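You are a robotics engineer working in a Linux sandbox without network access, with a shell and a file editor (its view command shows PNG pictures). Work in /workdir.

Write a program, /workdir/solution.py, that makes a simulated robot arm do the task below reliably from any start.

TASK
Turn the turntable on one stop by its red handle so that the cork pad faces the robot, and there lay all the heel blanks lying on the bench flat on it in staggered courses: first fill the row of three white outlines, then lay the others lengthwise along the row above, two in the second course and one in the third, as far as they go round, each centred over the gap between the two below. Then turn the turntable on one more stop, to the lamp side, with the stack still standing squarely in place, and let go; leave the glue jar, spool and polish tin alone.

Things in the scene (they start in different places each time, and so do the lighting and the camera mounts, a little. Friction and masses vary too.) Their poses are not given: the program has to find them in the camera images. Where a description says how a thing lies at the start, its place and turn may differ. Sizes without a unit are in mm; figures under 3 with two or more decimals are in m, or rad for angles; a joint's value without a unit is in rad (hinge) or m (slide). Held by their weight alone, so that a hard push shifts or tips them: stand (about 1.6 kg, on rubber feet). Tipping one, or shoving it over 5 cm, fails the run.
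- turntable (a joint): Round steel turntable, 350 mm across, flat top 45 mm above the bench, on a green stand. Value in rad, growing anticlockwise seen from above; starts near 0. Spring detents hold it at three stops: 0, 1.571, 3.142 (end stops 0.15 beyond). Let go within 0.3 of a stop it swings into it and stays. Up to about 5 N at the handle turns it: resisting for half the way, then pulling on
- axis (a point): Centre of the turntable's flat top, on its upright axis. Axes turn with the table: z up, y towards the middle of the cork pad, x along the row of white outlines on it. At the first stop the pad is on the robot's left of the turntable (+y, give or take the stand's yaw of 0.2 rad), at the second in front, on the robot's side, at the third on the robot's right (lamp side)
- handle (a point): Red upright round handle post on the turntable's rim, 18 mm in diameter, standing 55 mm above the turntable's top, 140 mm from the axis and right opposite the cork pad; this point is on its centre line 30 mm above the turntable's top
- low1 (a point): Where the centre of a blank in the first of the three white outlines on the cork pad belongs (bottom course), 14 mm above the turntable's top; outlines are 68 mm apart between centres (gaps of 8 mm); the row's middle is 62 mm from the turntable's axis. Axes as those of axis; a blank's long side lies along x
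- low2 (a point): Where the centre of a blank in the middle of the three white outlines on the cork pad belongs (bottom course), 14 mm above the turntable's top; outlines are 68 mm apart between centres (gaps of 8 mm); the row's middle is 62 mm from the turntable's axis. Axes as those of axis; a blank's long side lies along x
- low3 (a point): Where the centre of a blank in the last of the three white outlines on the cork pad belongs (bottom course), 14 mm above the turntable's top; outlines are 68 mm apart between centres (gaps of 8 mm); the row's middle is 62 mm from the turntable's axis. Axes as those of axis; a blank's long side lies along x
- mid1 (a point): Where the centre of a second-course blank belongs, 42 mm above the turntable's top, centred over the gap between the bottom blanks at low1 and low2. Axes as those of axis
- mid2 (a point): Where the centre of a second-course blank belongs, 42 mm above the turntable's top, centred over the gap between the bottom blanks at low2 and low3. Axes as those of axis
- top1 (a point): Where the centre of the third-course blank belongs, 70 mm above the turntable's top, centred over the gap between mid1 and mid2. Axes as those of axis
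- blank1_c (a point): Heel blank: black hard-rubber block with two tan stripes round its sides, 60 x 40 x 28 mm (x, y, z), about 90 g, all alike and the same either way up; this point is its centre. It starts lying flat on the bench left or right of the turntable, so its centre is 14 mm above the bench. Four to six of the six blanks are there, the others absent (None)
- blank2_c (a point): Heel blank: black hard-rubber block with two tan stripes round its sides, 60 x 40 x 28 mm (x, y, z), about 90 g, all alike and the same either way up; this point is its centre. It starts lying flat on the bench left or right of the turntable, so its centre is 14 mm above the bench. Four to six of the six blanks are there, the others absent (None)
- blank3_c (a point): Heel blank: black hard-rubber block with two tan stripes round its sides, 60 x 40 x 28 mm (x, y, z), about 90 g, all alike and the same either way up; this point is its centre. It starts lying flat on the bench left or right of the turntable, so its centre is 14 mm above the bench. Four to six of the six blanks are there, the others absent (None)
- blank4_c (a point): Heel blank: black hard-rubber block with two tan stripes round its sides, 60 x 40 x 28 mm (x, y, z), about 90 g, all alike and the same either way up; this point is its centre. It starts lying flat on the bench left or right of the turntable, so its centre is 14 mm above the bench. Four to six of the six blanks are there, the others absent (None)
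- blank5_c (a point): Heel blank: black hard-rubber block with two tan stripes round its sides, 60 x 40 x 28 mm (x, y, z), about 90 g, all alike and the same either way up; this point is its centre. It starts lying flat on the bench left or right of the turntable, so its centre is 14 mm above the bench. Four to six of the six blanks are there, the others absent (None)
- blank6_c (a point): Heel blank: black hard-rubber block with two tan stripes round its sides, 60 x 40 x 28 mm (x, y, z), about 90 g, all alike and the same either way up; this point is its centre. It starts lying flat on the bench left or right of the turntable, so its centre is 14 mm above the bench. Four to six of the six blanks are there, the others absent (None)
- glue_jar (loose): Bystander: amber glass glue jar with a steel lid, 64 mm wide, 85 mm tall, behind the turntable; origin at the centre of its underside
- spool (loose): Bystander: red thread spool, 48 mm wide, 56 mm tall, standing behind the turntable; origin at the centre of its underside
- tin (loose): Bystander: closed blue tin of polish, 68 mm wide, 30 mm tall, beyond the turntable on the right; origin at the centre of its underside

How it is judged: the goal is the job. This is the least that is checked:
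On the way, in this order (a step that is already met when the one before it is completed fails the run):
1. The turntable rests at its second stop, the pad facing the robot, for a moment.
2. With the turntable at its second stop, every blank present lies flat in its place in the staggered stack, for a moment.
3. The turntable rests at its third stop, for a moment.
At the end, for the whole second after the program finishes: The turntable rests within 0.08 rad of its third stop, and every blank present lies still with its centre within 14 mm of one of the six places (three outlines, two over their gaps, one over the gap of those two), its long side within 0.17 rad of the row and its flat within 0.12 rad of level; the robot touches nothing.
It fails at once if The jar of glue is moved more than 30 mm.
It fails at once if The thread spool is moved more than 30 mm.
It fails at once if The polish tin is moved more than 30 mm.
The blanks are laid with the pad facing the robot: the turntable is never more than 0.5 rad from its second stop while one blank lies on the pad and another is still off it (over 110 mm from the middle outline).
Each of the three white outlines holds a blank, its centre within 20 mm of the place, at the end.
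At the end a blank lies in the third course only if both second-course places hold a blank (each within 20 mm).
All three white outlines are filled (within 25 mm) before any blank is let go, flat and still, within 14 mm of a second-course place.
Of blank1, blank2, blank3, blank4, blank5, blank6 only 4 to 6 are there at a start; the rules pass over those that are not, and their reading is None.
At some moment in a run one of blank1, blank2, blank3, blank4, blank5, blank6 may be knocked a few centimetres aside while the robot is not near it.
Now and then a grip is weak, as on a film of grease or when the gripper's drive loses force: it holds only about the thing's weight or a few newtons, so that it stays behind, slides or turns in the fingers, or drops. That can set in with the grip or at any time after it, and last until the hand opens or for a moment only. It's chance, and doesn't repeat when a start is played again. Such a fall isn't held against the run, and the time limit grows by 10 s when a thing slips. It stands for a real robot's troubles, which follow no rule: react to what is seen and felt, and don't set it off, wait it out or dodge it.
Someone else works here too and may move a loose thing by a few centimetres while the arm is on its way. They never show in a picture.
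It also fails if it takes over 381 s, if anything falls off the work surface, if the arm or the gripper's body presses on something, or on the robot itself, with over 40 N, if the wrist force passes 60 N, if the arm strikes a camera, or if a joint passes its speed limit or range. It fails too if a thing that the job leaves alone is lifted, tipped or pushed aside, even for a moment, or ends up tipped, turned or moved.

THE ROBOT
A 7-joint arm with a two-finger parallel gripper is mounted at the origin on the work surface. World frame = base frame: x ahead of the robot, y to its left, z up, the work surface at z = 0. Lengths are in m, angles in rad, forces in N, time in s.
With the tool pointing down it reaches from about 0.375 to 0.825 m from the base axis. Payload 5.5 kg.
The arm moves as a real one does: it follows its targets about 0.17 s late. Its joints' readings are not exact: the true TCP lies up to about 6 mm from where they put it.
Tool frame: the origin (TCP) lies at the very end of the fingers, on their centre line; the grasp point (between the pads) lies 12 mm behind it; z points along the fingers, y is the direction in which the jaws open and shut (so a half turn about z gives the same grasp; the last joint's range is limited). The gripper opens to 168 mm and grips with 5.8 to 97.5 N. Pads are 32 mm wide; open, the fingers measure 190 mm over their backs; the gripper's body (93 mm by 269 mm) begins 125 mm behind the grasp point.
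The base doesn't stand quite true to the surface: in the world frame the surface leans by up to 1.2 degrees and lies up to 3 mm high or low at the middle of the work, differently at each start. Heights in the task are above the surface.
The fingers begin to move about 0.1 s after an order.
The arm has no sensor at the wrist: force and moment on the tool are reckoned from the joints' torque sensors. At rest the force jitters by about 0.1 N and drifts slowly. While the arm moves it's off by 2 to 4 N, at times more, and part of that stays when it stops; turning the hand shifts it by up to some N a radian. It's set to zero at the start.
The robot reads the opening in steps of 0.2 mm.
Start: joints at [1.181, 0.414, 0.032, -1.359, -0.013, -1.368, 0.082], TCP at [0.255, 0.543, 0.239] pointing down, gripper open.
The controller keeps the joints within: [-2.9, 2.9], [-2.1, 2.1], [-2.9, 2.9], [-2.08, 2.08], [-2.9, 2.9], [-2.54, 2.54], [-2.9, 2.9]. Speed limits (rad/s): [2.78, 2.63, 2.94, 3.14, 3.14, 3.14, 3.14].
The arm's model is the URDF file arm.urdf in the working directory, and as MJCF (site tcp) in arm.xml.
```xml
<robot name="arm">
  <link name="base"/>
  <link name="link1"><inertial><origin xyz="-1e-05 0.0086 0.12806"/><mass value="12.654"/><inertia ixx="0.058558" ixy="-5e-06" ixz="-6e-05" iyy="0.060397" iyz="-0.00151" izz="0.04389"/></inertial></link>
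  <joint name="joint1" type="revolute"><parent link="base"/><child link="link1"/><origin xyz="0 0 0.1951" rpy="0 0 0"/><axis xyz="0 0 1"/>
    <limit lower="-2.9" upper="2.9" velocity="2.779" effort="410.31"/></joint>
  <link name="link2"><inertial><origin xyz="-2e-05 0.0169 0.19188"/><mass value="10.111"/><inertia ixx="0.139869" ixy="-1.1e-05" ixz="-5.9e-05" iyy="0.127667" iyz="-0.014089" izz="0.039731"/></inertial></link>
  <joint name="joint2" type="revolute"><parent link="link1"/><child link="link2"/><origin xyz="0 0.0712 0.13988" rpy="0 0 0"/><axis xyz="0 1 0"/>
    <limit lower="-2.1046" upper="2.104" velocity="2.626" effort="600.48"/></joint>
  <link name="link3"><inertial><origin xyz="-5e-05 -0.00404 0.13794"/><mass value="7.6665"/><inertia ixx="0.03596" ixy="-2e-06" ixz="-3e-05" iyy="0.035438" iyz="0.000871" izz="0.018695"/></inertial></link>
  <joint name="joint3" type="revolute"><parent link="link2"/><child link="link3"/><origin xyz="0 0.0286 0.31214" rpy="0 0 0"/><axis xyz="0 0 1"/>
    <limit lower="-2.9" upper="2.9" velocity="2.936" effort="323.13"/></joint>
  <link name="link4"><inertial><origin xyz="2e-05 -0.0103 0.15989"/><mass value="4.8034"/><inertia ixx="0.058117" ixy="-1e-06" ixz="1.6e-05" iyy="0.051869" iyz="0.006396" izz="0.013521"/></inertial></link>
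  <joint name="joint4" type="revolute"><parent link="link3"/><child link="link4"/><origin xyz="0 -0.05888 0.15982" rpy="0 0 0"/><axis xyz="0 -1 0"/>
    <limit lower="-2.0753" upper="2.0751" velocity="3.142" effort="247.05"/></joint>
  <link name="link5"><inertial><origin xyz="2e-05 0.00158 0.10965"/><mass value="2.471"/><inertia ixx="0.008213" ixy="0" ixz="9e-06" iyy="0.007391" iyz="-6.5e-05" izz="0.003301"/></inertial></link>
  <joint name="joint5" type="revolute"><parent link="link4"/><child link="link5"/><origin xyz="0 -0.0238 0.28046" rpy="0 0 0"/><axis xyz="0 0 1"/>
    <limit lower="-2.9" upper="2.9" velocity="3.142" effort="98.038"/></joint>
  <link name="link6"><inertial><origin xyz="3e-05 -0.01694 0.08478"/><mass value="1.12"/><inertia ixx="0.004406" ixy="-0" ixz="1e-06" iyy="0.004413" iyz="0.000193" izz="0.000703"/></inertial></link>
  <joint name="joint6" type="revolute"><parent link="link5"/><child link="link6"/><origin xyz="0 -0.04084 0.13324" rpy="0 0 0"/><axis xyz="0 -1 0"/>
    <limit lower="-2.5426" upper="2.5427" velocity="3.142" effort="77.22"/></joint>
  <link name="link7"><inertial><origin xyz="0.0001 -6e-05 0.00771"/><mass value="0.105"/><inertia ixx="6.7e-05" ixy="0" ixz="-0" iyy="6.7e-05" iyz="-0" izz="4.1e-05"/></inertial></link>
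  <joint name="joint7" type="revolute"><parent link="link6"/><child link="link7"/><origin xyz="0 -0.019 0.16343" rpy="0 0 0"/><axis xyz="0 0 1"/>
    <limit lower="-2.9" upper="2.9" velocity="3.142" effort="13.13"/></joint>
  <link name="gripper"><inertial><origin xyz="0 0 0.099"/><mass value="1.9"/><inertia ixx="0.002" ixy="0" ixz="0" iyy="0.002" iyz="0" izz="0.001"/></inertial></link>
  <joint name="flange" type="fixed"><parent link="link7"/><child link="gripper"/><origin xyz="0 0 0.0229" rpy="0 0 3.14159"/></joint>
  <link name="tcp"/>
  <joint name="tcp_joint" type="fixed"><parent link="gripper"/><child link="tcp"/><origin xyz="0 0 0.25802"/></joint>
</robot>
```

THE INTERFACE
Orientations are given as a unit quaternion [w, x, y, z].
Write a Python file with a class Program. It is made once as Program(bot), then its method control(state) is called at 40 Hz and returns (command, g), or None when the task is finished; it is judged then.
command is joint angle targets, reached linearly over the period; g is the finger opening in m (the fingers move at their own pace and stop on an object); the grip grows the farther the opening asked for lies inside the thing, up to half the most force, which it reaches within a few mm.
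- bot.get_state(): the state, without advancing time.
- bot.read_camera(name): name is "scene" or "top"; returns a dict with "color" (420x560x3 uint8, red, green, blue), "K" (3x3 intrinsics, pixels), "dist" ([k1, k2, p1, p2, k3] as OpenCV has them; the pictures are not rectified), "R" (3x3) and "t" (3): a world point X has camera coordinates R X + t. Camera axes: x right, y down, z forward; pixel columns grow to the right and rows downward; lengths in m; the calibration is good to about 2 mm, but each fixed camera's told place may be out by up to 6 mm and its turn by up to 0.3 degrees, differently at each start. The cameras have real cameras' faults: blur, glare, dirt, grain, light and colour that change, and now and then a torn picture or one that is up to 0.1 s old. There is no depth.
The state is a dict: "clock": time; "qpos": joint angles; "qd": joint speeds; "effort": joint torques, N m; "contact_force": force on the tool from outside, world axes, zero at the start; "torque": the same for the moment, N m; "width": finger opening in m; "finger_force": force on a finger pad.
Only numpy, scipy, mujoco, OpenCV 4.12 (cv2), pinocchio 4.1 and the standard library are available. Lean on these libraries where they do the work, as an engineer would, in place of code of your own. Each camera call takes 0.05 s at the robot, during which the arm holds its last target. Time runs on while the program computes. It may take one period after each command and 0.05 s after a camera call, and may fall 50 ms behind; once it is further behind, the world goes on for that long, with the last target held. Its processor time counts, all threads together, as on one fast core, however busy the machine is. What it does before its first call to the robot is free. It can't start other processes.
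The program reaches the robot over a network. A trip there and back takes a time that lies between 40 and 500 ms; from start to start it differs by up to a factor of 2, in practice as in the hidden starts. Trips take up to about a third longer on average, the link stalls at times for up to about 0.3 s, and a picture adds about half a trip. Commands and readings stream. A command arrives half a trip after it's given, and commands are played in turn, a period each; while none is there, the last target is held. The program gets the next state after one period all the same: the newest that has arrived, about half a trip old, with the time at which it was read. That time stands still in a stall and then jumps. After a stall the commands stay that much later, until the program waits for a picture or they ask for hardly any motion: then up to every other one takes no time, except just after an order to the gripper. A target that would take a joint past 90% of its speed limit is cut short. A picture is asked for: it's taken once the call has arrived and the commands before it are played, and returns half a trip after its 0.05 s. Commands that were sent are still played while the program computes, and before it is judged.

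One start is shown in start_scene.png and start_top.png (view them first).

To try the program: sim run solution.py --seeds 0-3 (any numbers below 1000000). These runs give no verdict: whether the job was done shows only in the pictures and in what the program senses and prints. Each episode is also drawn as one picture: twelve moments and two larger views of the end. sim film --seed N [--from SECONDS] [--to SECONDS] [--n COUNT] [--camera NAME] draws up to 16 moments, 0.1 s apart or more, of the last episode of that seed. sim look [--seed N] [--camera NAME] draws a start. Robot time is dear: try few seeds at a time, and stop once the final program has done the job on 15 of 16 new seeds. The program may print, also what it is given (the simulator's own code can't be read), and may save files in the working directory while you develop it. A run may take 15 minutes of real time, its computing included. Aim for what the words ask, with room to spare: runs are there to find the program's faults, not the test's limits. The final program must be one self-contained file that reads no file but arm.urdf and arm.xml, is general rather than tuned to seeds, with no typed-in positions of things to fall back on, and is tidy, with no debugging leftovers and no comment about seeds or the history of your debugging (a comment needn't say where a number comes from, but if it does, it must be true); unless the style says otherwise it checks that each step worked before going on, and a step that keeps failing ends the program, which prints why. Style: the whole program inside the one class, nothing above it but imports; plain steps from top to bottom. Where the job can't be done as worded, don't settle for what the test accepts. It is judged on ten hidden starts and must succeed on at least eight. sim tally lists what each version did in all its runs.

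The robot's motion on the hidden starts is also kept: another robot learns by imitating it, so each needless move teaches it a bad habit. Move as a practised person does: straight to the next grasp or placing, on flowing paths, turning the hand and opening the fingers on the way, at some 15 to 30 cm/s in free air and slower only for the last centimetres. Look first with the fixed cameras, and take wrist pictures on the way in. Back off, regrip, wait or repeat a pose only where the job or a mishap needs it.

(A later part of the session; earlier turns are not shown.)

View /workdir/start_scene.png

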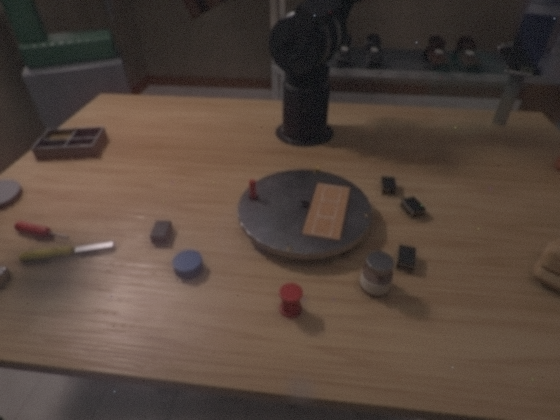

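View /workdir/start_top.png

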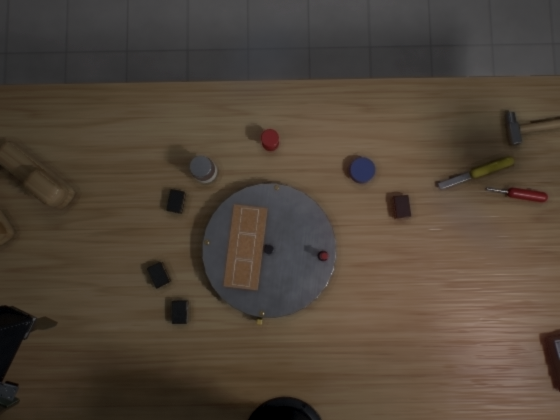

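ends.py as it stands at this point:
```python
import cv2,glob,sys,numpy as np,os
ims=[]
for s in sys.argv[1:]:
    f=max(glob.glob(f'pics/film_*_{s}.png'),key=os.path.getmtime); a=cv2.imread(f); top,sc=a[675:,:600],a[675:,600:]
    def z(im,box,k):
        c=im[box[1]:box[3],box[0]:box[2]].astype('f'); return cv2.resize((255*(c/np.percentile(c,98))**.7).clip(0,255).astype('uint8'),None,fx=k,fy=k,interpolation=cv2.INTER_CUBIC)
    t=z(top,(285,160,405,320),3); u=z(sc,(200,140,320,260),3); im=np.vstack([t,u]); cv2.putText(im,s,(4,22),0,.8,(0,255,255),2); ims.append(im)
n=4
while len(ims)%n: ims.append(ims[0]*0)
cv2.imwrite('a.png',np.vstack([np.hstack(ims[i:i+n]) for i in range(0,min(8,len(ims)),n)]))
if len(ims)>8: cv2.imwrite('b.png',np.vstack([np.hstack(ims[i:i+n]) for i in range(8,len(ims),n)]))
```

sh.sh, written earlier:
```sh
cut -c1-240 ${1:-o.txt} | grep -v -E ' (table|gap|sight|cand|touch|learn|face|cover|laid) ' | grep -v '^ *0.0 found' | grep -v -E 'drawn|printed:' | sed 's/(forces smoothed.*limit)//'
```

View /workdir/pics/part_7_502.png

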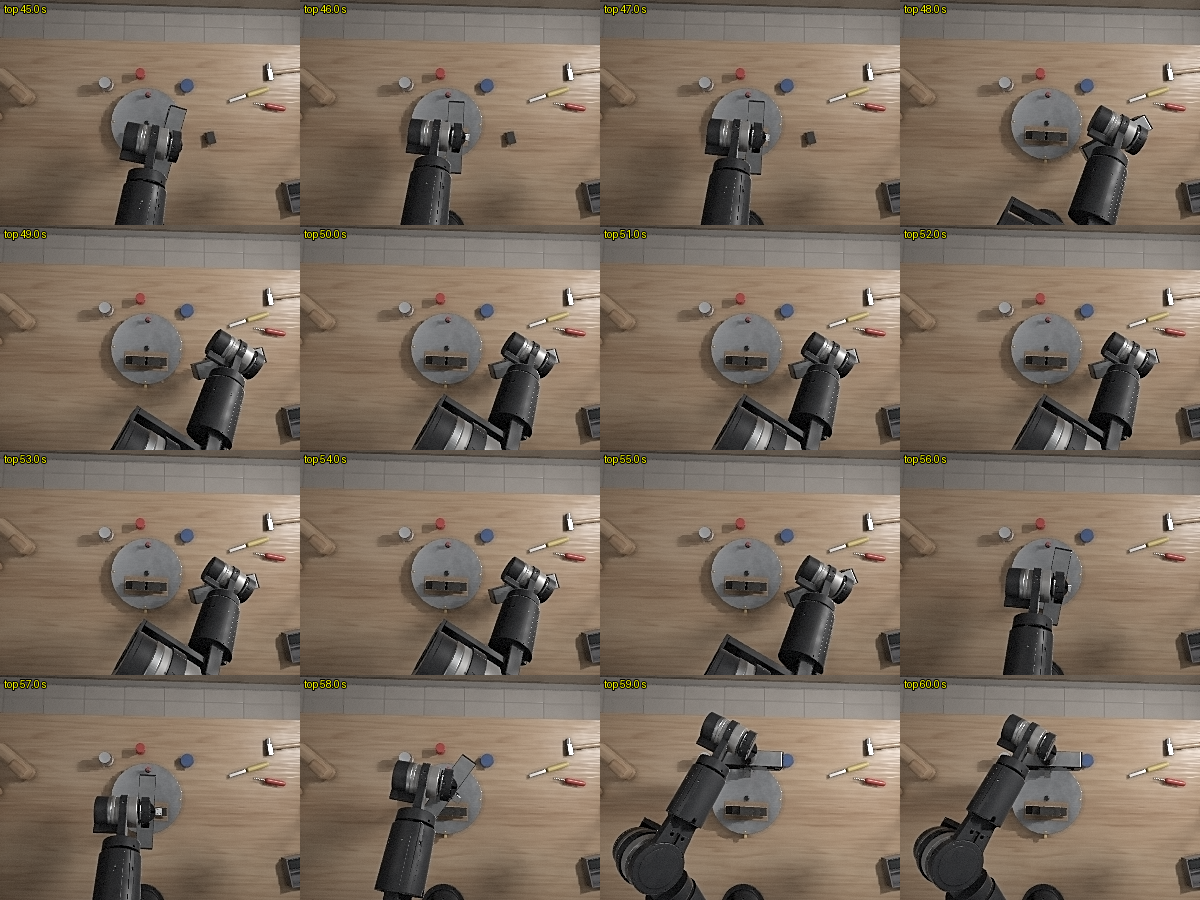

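```bash
cd /workdir && awk 'length>120' solution.py; cp solution.py v8.py; md5sum solution.py; sim run solution.py --seeds 600-607 > o6.txt 2>&1; sh sh.sh o6.txt; python ends.py 600 601 602 603 604 605 606 607
```

View /workdir/a.png

```text
1973087ded6c3cf58fda4a55e67ae6fd  solution.py
seed 600: ran (44.16 s, 1.07 s of it while the program computed)
  peaks : {'wrist_N': 16.83, 'joint_speed': 0.69}; upsets: ['blank5 knocked at 15.7 s']
    0.0 s: 4 blanks found
    17.7 s: a blank has been moved by 25 mm
    42.4 s: done: turned by 3.13 rad, blanks seen within 6 mm
seed 601: ran (85.13 s, 1.12 s of it while the program computed)
  peaks : {'wrist_N': 17.65, 'joint_speed': 0.73}; upsets: ['blank2 knocked at 45.0 s']
    0.0 s: 5 blanks found
    46.7 s: the stack has been disturbed
    48.9 s: the stack is out of place after the turn, turning back
    54.2 s: a blank has to be put down on the open bench first
    61.5 s: a blank has to be put down on the open bench first
    83.3 s: done: turned by 3.14 rad, blanks seen within 4 mm
seed 602: ran (50.51 s, 0.88 s of it while the program computed)
  peaks : {'wrist_N': 19.82, 'joint_speed': 0.72}
    0.0 s: 5 blanks found
    48.6 s: done: turned by 3.14 rad, blanks seen within 9 mm
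seed 603: ran (42.71 s, 0.91 s of it while the program computed)
  peaks : {'wrist_N': 16.13, 'joint_speed': 0.74}
    0.0 s: 4 blanks found
    40.8 s: done: turned by 3.14 rad, blanks seen within 6 mm
seed 604: ran (59.74 s, 1.21 s of it while the program computed)
  peaks : {'wrist_N': 19.53, 'joint_speed': 0.61}; upsets: ['blank1 was moved 19 mm at 4.5 s', 'blank1 knocked at 46.7 s']
    0.0 s: 6 blanks found
    8.7 s: a blank is not where it was
    58.0 s: done: turned by 3.13 rad, blanks seen within 7 mm
seed 605: ran (48.34 s, 1.0 s of it while the program computed)
  peaks : {'wrist_N': 17.69, 'joint_speed': 0.74}
    0.0 s: 5 blanks found
    46.7 s: done: turned by 3.14 rad, blanks seen within 3 mm
seed 606: ran (43.83 s, 0.94 s of it while the program computed)
  peaks : {'wrist_N': 16.45, 'joint_speed': 0.69}; upsets: ['stand was moved 31 mm at 3.2 s']
    0.0 s: 4 blanks found
    6.1 s: the handle is not where it was
    42.1 s: done: turned by 3.14 rad, blanks seen within 3 mm
seed 607: ran (52.66 s, 0.87 s of it while the program computed)
  peaks : {'wrist_N': 18.88, 'joint_speed': 0.73}; upsets: ['blank1 was moved 21 mm at 4.3 s']
    0.0 s: 5 blanks found
    8.8 s: a blank is not where it was
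    50.9 s: done: turned by 3.14 rad, blanks seen within 5 mm
8 run
```

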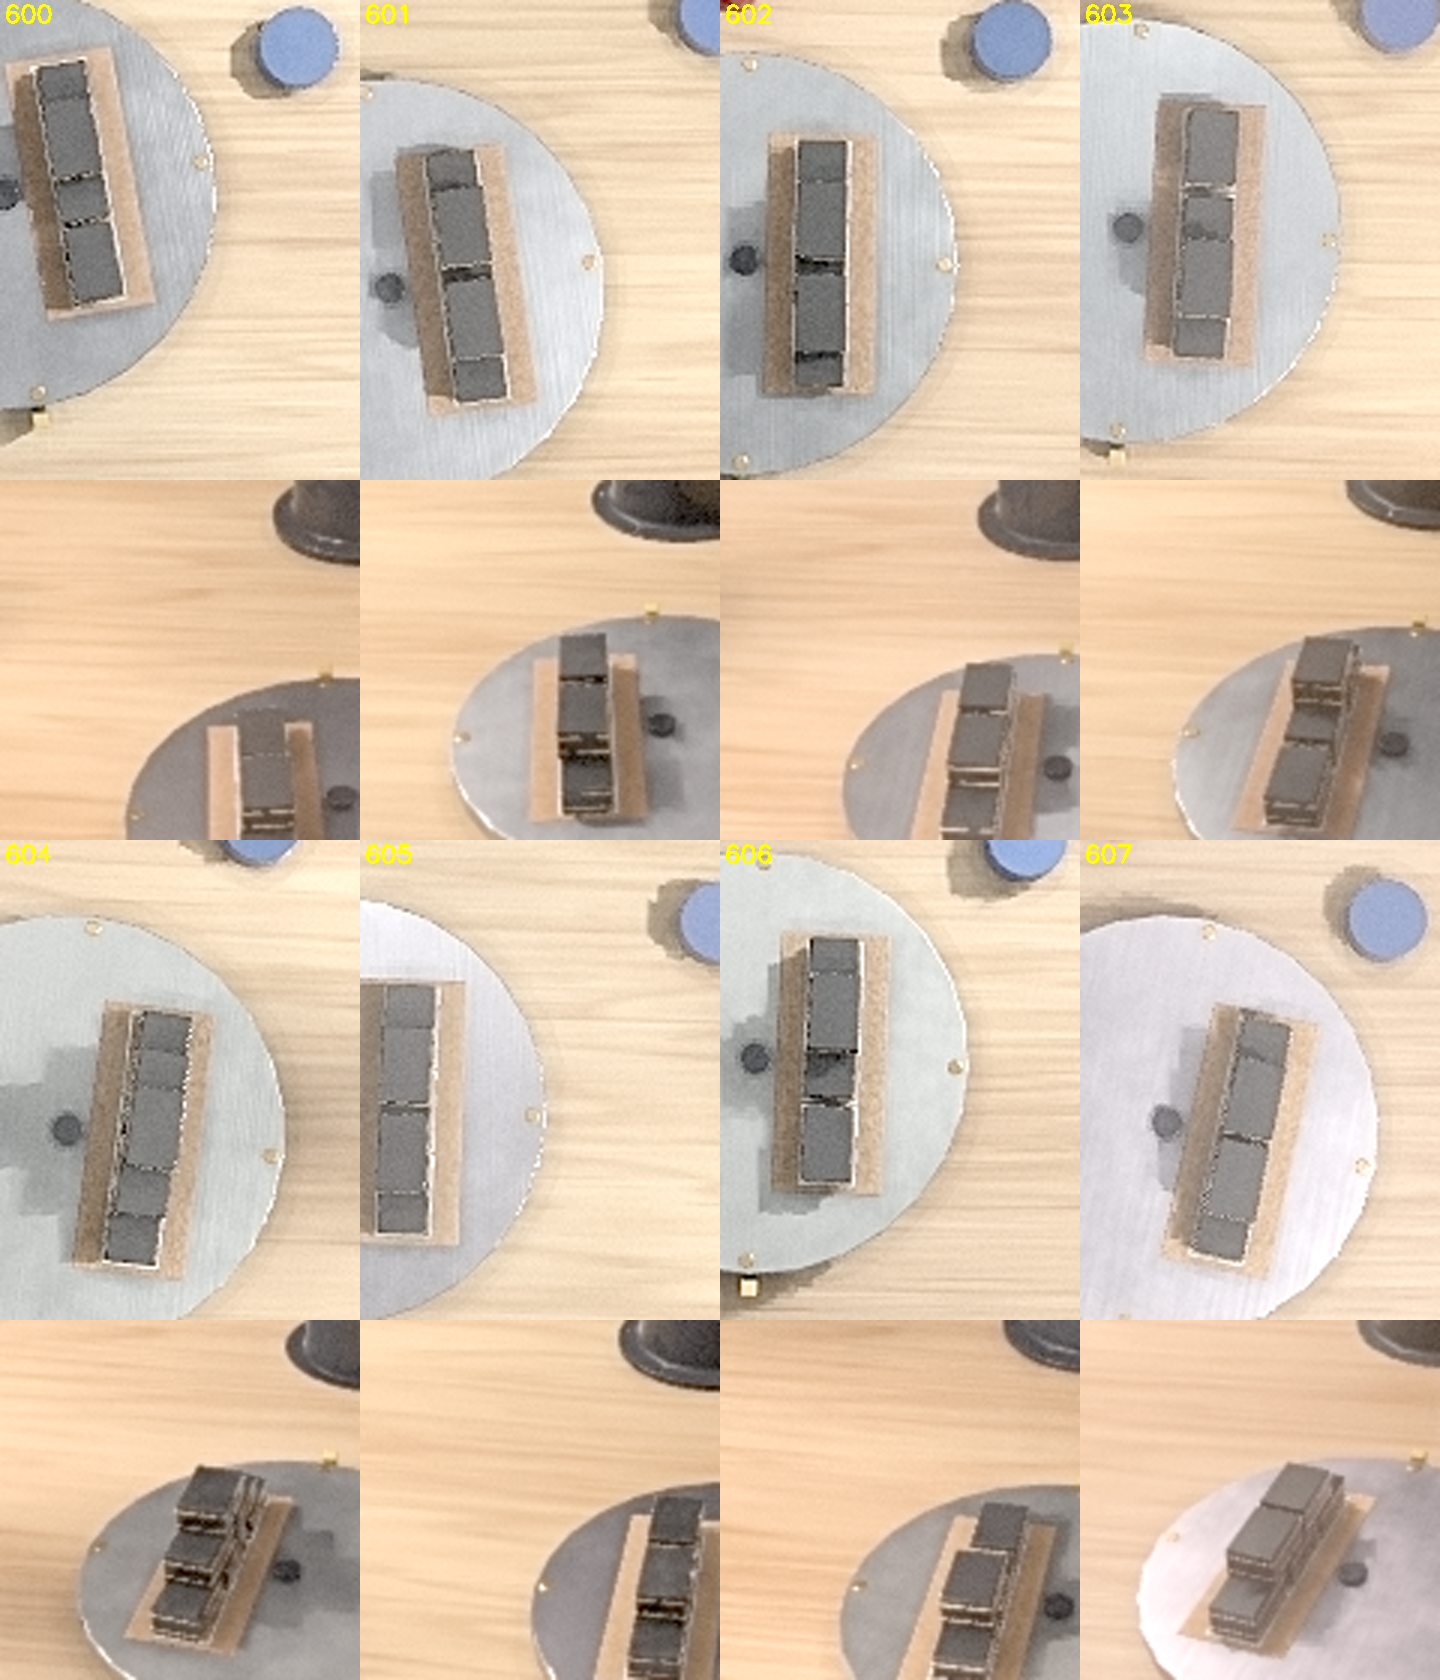

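```bash
cd /workdir && sim film --seed 601 --from 44 --to 62 --n 12 --camera top; sim film --seed 604 --from 45.5 --to 59.7 --n 12 --camera scene; sim run solution.py --seeds 608-615 > o7.txt 2>&1; sh sh.sh o7.txt; python ends.py 608 609 610 611 612 613 614 615; ls -t pics/part* | head -2
```

View /workdir/a.png

```text
picture: /workdir/pics/part_8_601.png
picture: /workdir/pics/part_9_604.png
seed 608: ran (46.15 s, 0.6 s of it while the program computed)
  peaks : {'wrist_N': 17.09, 'joint_speed': 0.73}; upsets: ['stand was moved 16 mm at 3.5 s']
    0.0 s: 4 blanks found
    5.9 s: the handle is not where it was
    44.3 s: done: turned by 3.13 rad, blanks seen within 6 mm
seed 609: ran (51.56 s, 0.89 s of it while the program computed)
  peaks : {'wrist_N': 18.15, 'joint_speed': 0.7}; upsets: ['blank1 was moved 28 mm at 2.3 s', 'blank2 knocked at 30.8 s']
    0.0 s: 5 blanks found
    5.8 s: a blank is not where it was
    32.1 s: a blank is not where it was
    49.4 s: done: turned by 3.13 rad, blanks seen within 3 mm
seed 610: ran (41.2 s, 0.81 s of it while the program computed)
  peaks : {'wrist_N': 18.11, 'joint_speed': 0.71}
    0.0 s: 4 blanks found
    39.5 s: done: turned by 3.15 rad, blanks seen within 3 mm
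seed 611: ran (55.99 s, 0.82 s of it while the program computed)
  peaks : {'wrist_N': 17.4, 'joint_speed': 0.67}; upsets: ['blank6 knocked at 38.0 s']
    0.0 s: 6 blanks found
    39.7 s: a blank is not where it was
    54.2 s: done: turned by 3.13 rad, blanks seen within 5 mm
seed 612: ran (43.82 s, 0.85 s of it while the program computed)
  peaks : {'wrist_N': 17.12, 'joint_speed': 0.71}; upsets: ['blank5 knocked at 9.9 s']
    0.0 s: 4 blanks found
    12.0 s: a blank is not where it was
    41.9 s: done: turned by 3.12 rad, blanks seen within 5 mm
seed 613: ran (56.61 s, 1.26 s of it while the program computed)
  peaks : {'wrist_N': 16.11, 'joint_speed': 0.73}
    0.0 s: 5 blanks found
    39.4 s: a blank slipped from the fingers
    54.9 s: done: turned by 3.13 rad, blanks seen within 6 mm
seed 614: ran (40.9 s, 1.18 s of it while the program computed)
  peaks : {'wrist_N': 13.65, 'joint_speed': 0.75}
    0.0 s: 4 blanks found
    39.2 s: done: turned by 3.14 rad, blanks seen within 5 mm
seed 615: ran (50.91 s, 0.88 s of it while the program computed)
  peaks : {'wrist_N': 19.96, 'joint_speed': 0.7}; upsets: ['blank1 was moved 25 mm at 2.5 s']
    0.0 s: 4 blanks found
    6.0 s: a blank is not where it was
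    15.0 s: a blank slipped from the fingers
    49.2 s: done: turned by 3.14 rad, blanks seen within 4 mm
8 run
pics/part_9_604.png
pics/part_8_601.png
```

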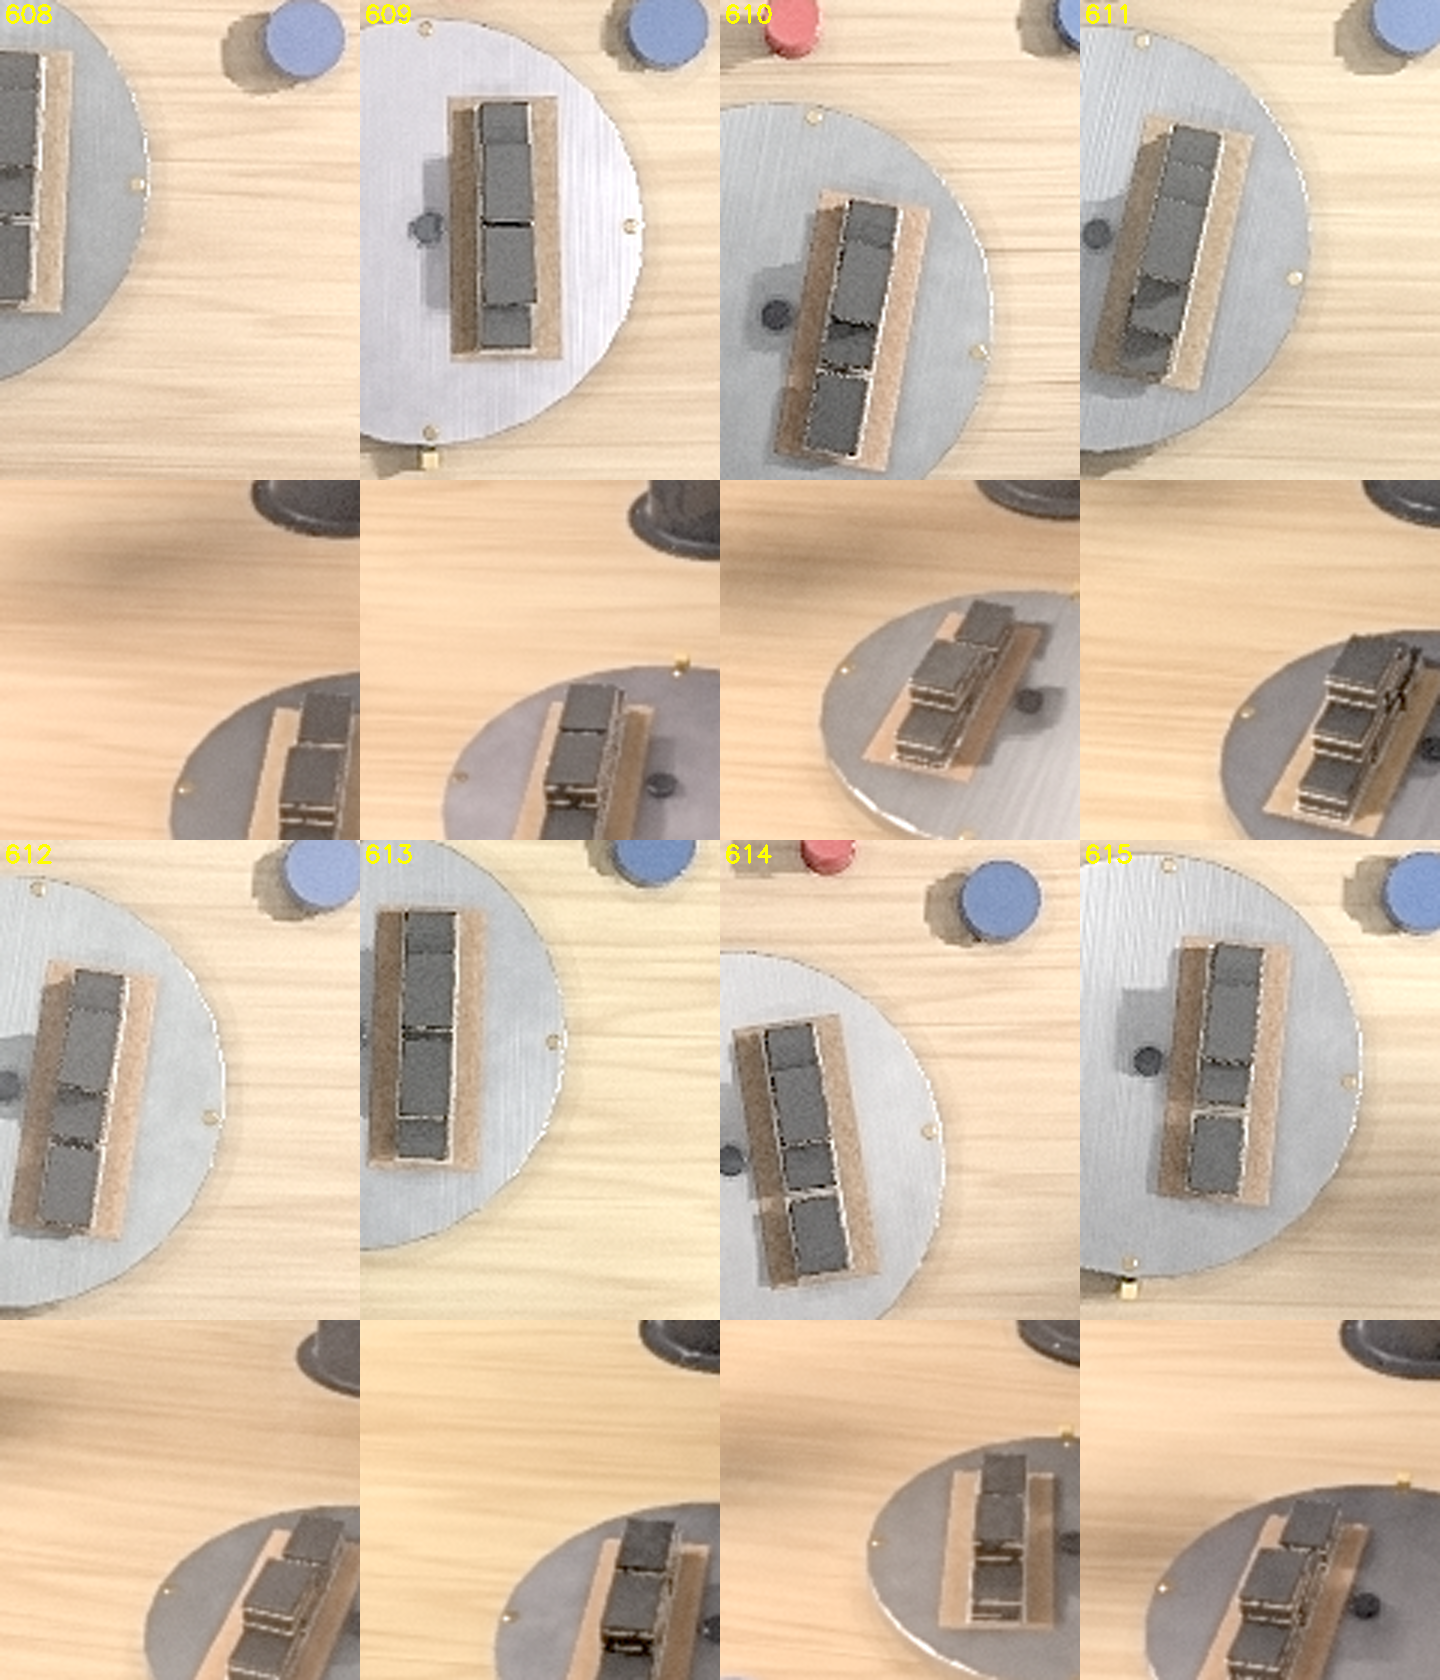

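```bash
cd /workdir && sim film --seed 613 --from 37.6 --to 40.6 --n 12 --camera scene; sim film --seed 615 --from 13.4 --to 16.2 --n 12 --camera scene; ls pics/film_*_608.png; md5sum solution.py; sim tally | tail -25
```

View /workdir/pics/part_8_601.png

View /workdir/pics/part_9_604.png

```text
picture: /workdir/pics/part_10_613.png
picture: /workdir/pics/part_11_615.png
pics/film_160_608.png
1973087ded6c3cf58fda4a55e67ae6fd  solution.py
versions 1-14: 98 runs
version 15, dev.py: 3 runs, on seeds 210,234,239; peak wrist force 20 N, highest fall 0 mm, largest shift of a thing to be left alone 0 mm
version 16, solution.py: 16 runs, on seeds 300-315; peak wrist force 21 N, highest fall 3 mm, largest shift of a thing to be left alone 0 mm
version 17, dev.py: 2 runs, on seeds 309,312; peak wrist force 19 N, highest fall 2 mm, largest shift of a thing to be left alone 0 mm
version 18, dev.py: 2 runs, on seeds 309,312; peak wrist force 20 N, highest fall 12 mm, largest shift of a thing to be left alone 0 mm
version 19, dev.py: 2 runs, on seeds 3,309; peak wrist force 29 N, highest fall 11 mm, largest shift of a thing to be left alone 0 mm
version 20, solution.py: 8 runs, on seeds 400-407; peak wrist force 31 N, highest fall 2 mm, largest shift of a thing to be left alone 0 mm
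version 21, dev.py: 2 runs, on seeds 402,404; peak wrist force 34 N, highest fall 0 mm, largest shift of a thing to be left alone 0 mm
version 22, solution.py: 8 runs, on seeds 500-507; peak wrist force 69 N, highest fall 0 mm, largest shift of a thing to be left alone 0 mm
version 23, dev.py: 1 runs, on seeds 502; peak wrist force 67 N, highest fall 0 mm, largest shift of a thing to be left alone 0 mm
version 24, solution.py: 1 runs, on seeds 502; peak wrist force 16 N, highest fall 0 mm, largest shift of a thing to be left alone 0 mm
version 25, devh.py: 1 runs, on seeds 404; peak wrist force 37 N, highest fall 0 mm, largest shift of a thing to be left alone 0 mm
version 26, solution.py as it stands: 16 runs, on seeds 600-615; peak wrist force 20 N, highest fall 2 mm, largest shift of a thing to be left alone 0 mm
```

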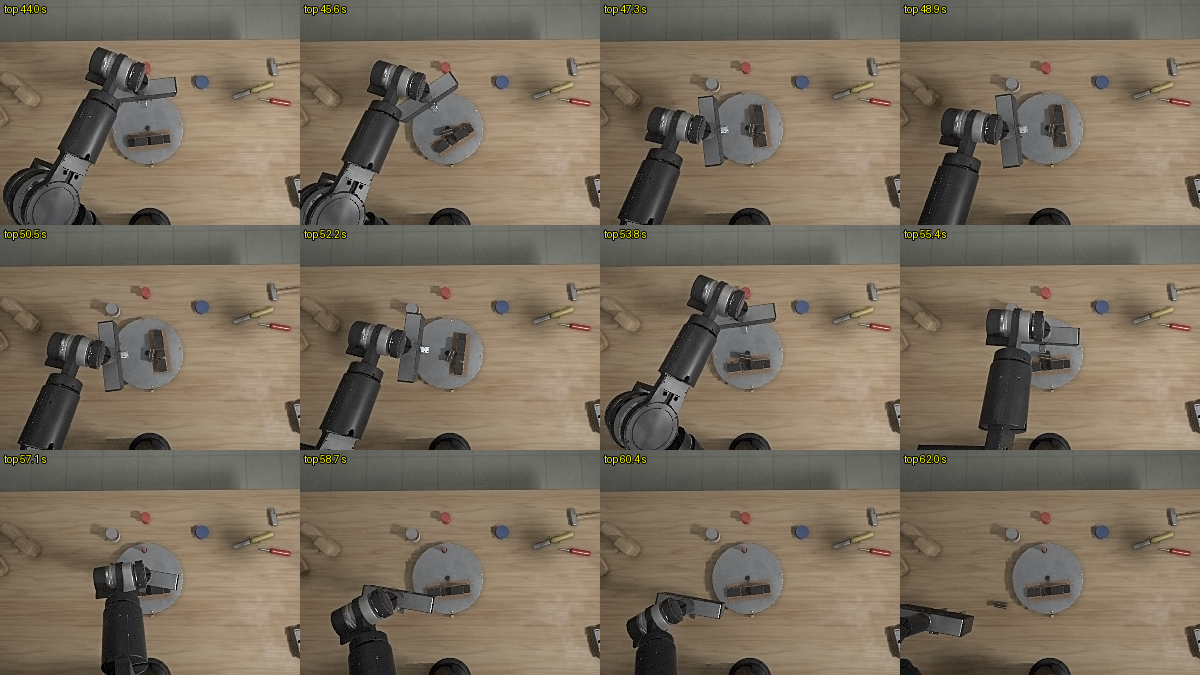

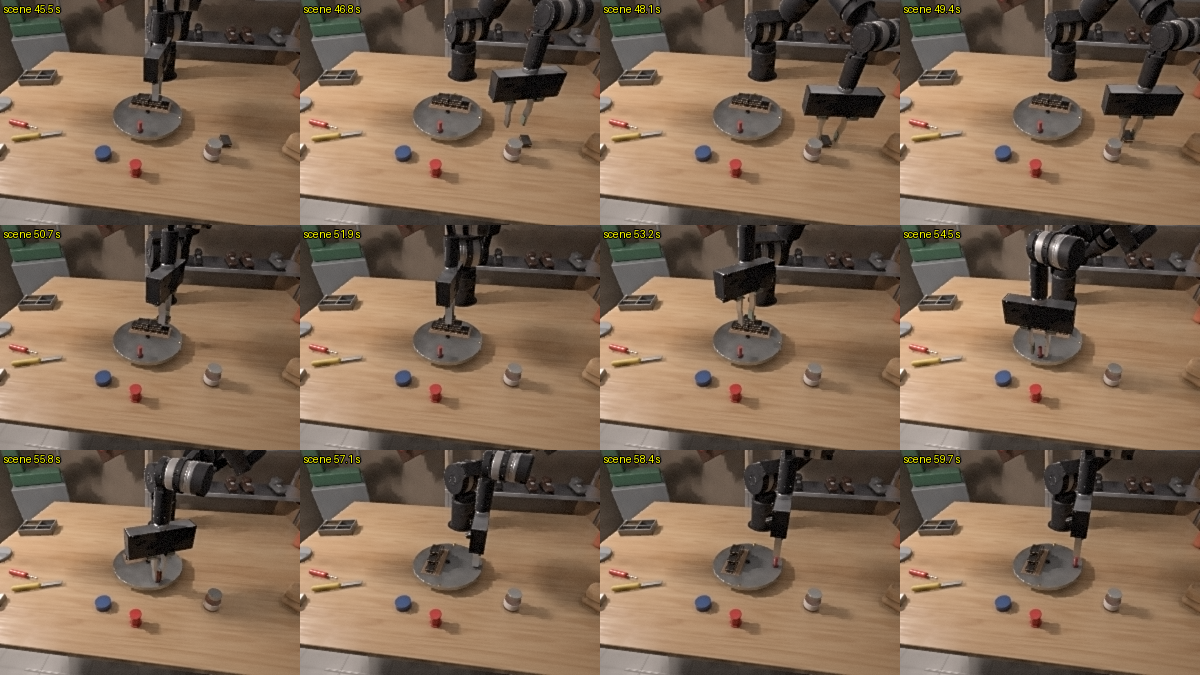

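View /workdir/pics/part_10_613.png

View /workdir/pics/part_11_615.png

View /workdir/pics/film_160_608.png

```bash
cd /workdir && python - <<'E'
import ast,re
s=open('solution.py').read(); t=ast.parse(s)
print([type(n).__name__ for n in t.body])
names=[n.name for n in ast.walk(t) if isinstance(n,ast.FunctionDef)]+re.findall(r'\b[A-Z_]{3,}\b(?=[A-Z_, ]* = )',s)
print('unused:',[n for n in names if len(re.findall(r'\b'+n+r'\b',s))<2])
print(re.findall(r'(?i).*(?:seed|debug|open\(").*',s), s.count('\n'))
E
grep -h upsets o6.txt o7.txt | sed 's/.*upsets//'
```

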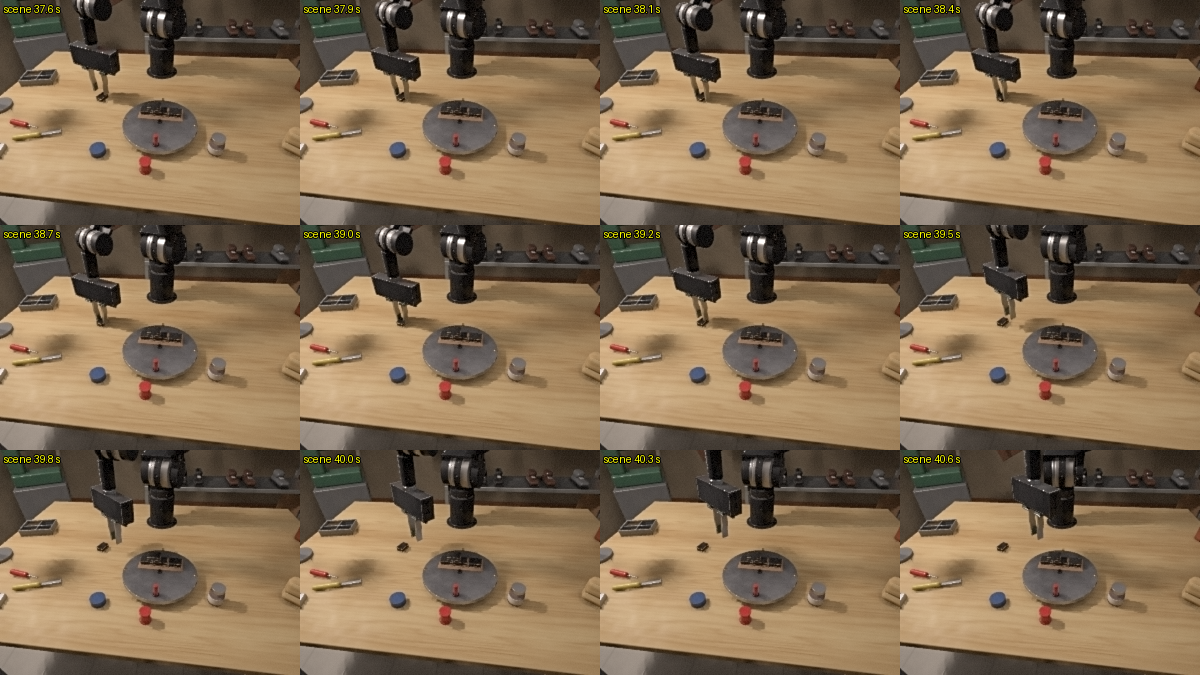

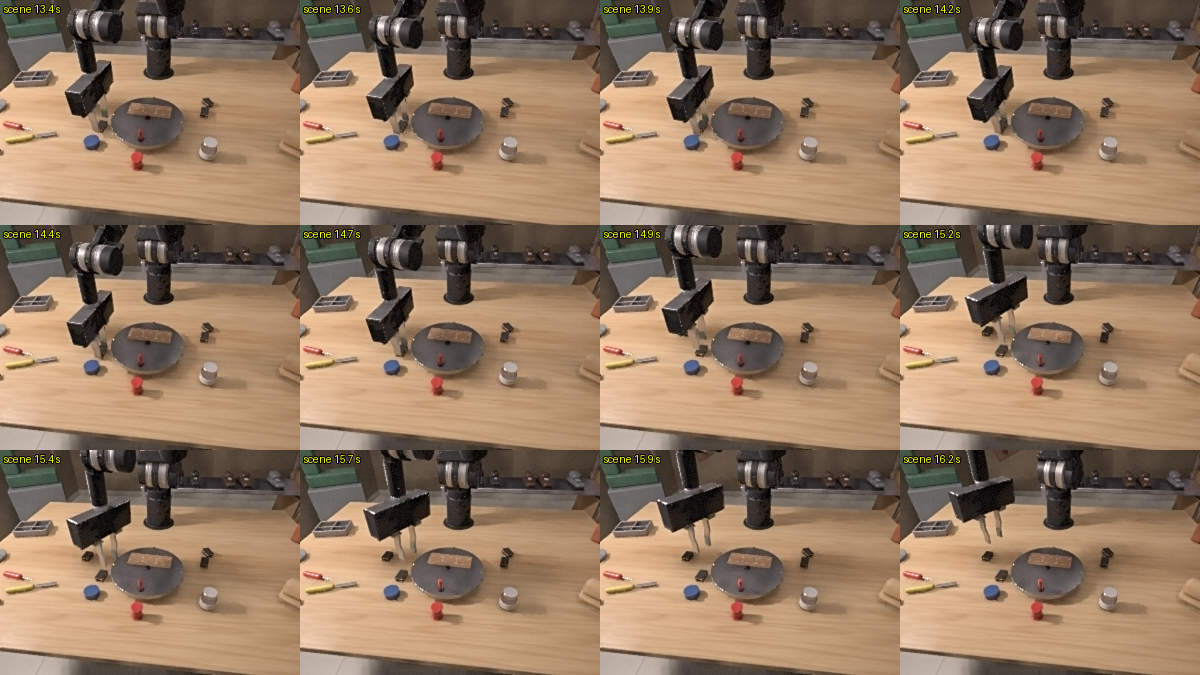

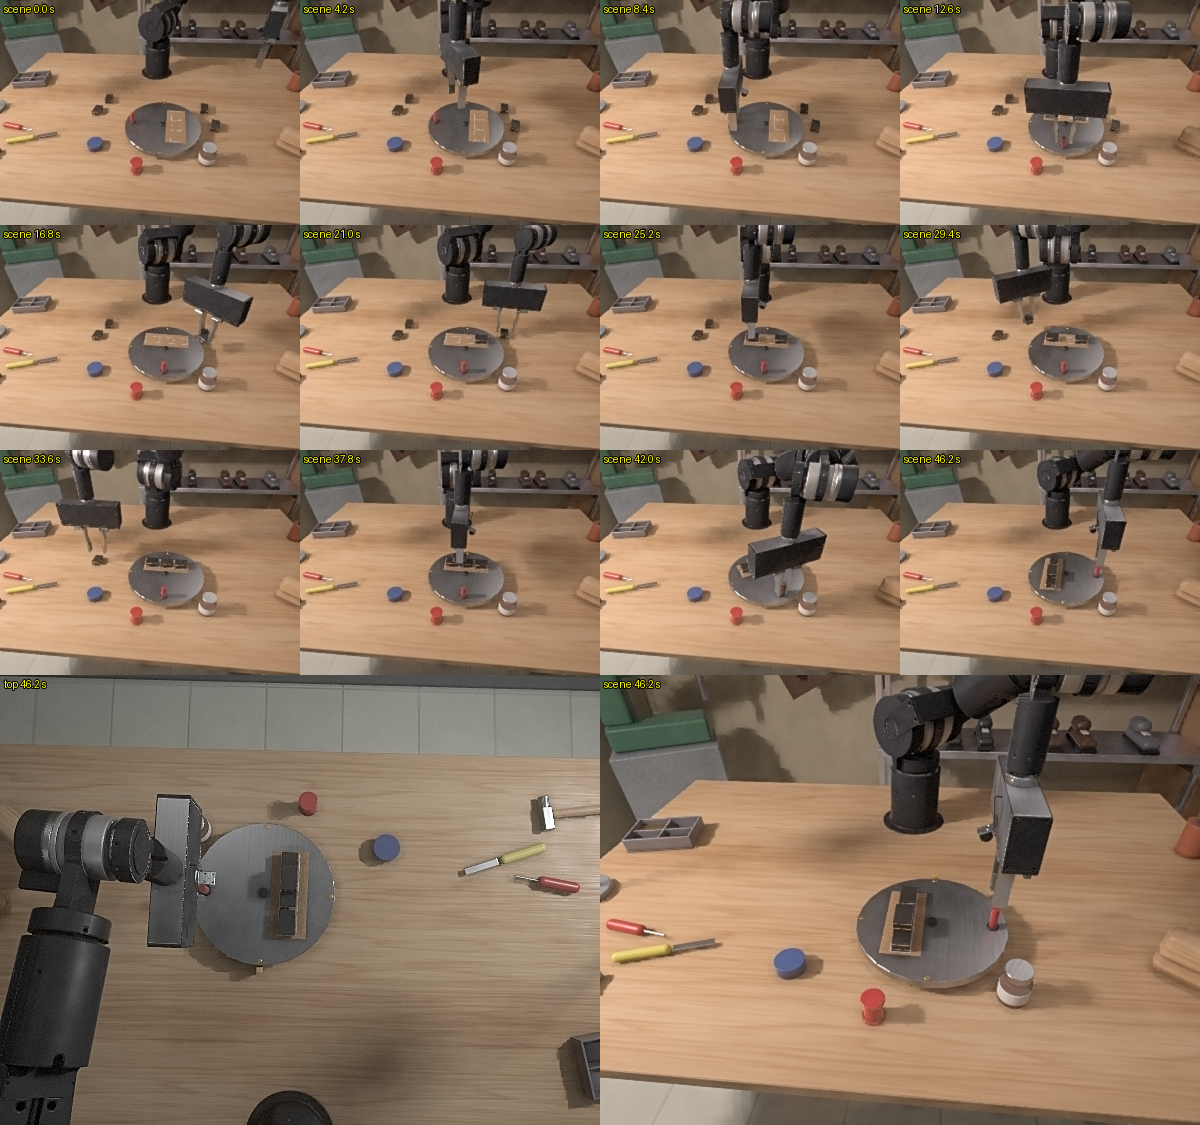

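```text
['Import', 'ImportFrom', 'Import', 'Import', 'Import', 'ImportFrom', 'ImportFrom', 'ImportFrom', 'ClassDef']
unused: ['control']
[] 1333
: ['blank5 knocked at 15.7 s']
: ['blank2 knocked at 45.0 s']
: ['blank1 was moved 19 mm at 4.5 s', 'blank1 knocked at 46.7 s']
: ['stand was moved 31 mm at 3.2 s']
: ['blank1 was moved 21 mm at 4.3 s']
: ['stand was moved 16 mm at 3.5 s']
: ['blank1 was moved 28 mm at 2.3 s', 'blank2 knocked at 30.8 s']
: ['blank6 knocked at 38.0 s']
: ['blank5 knocked at 9.9 s']
: ['blank1 was moved 25 mm at 2.5 s']
```

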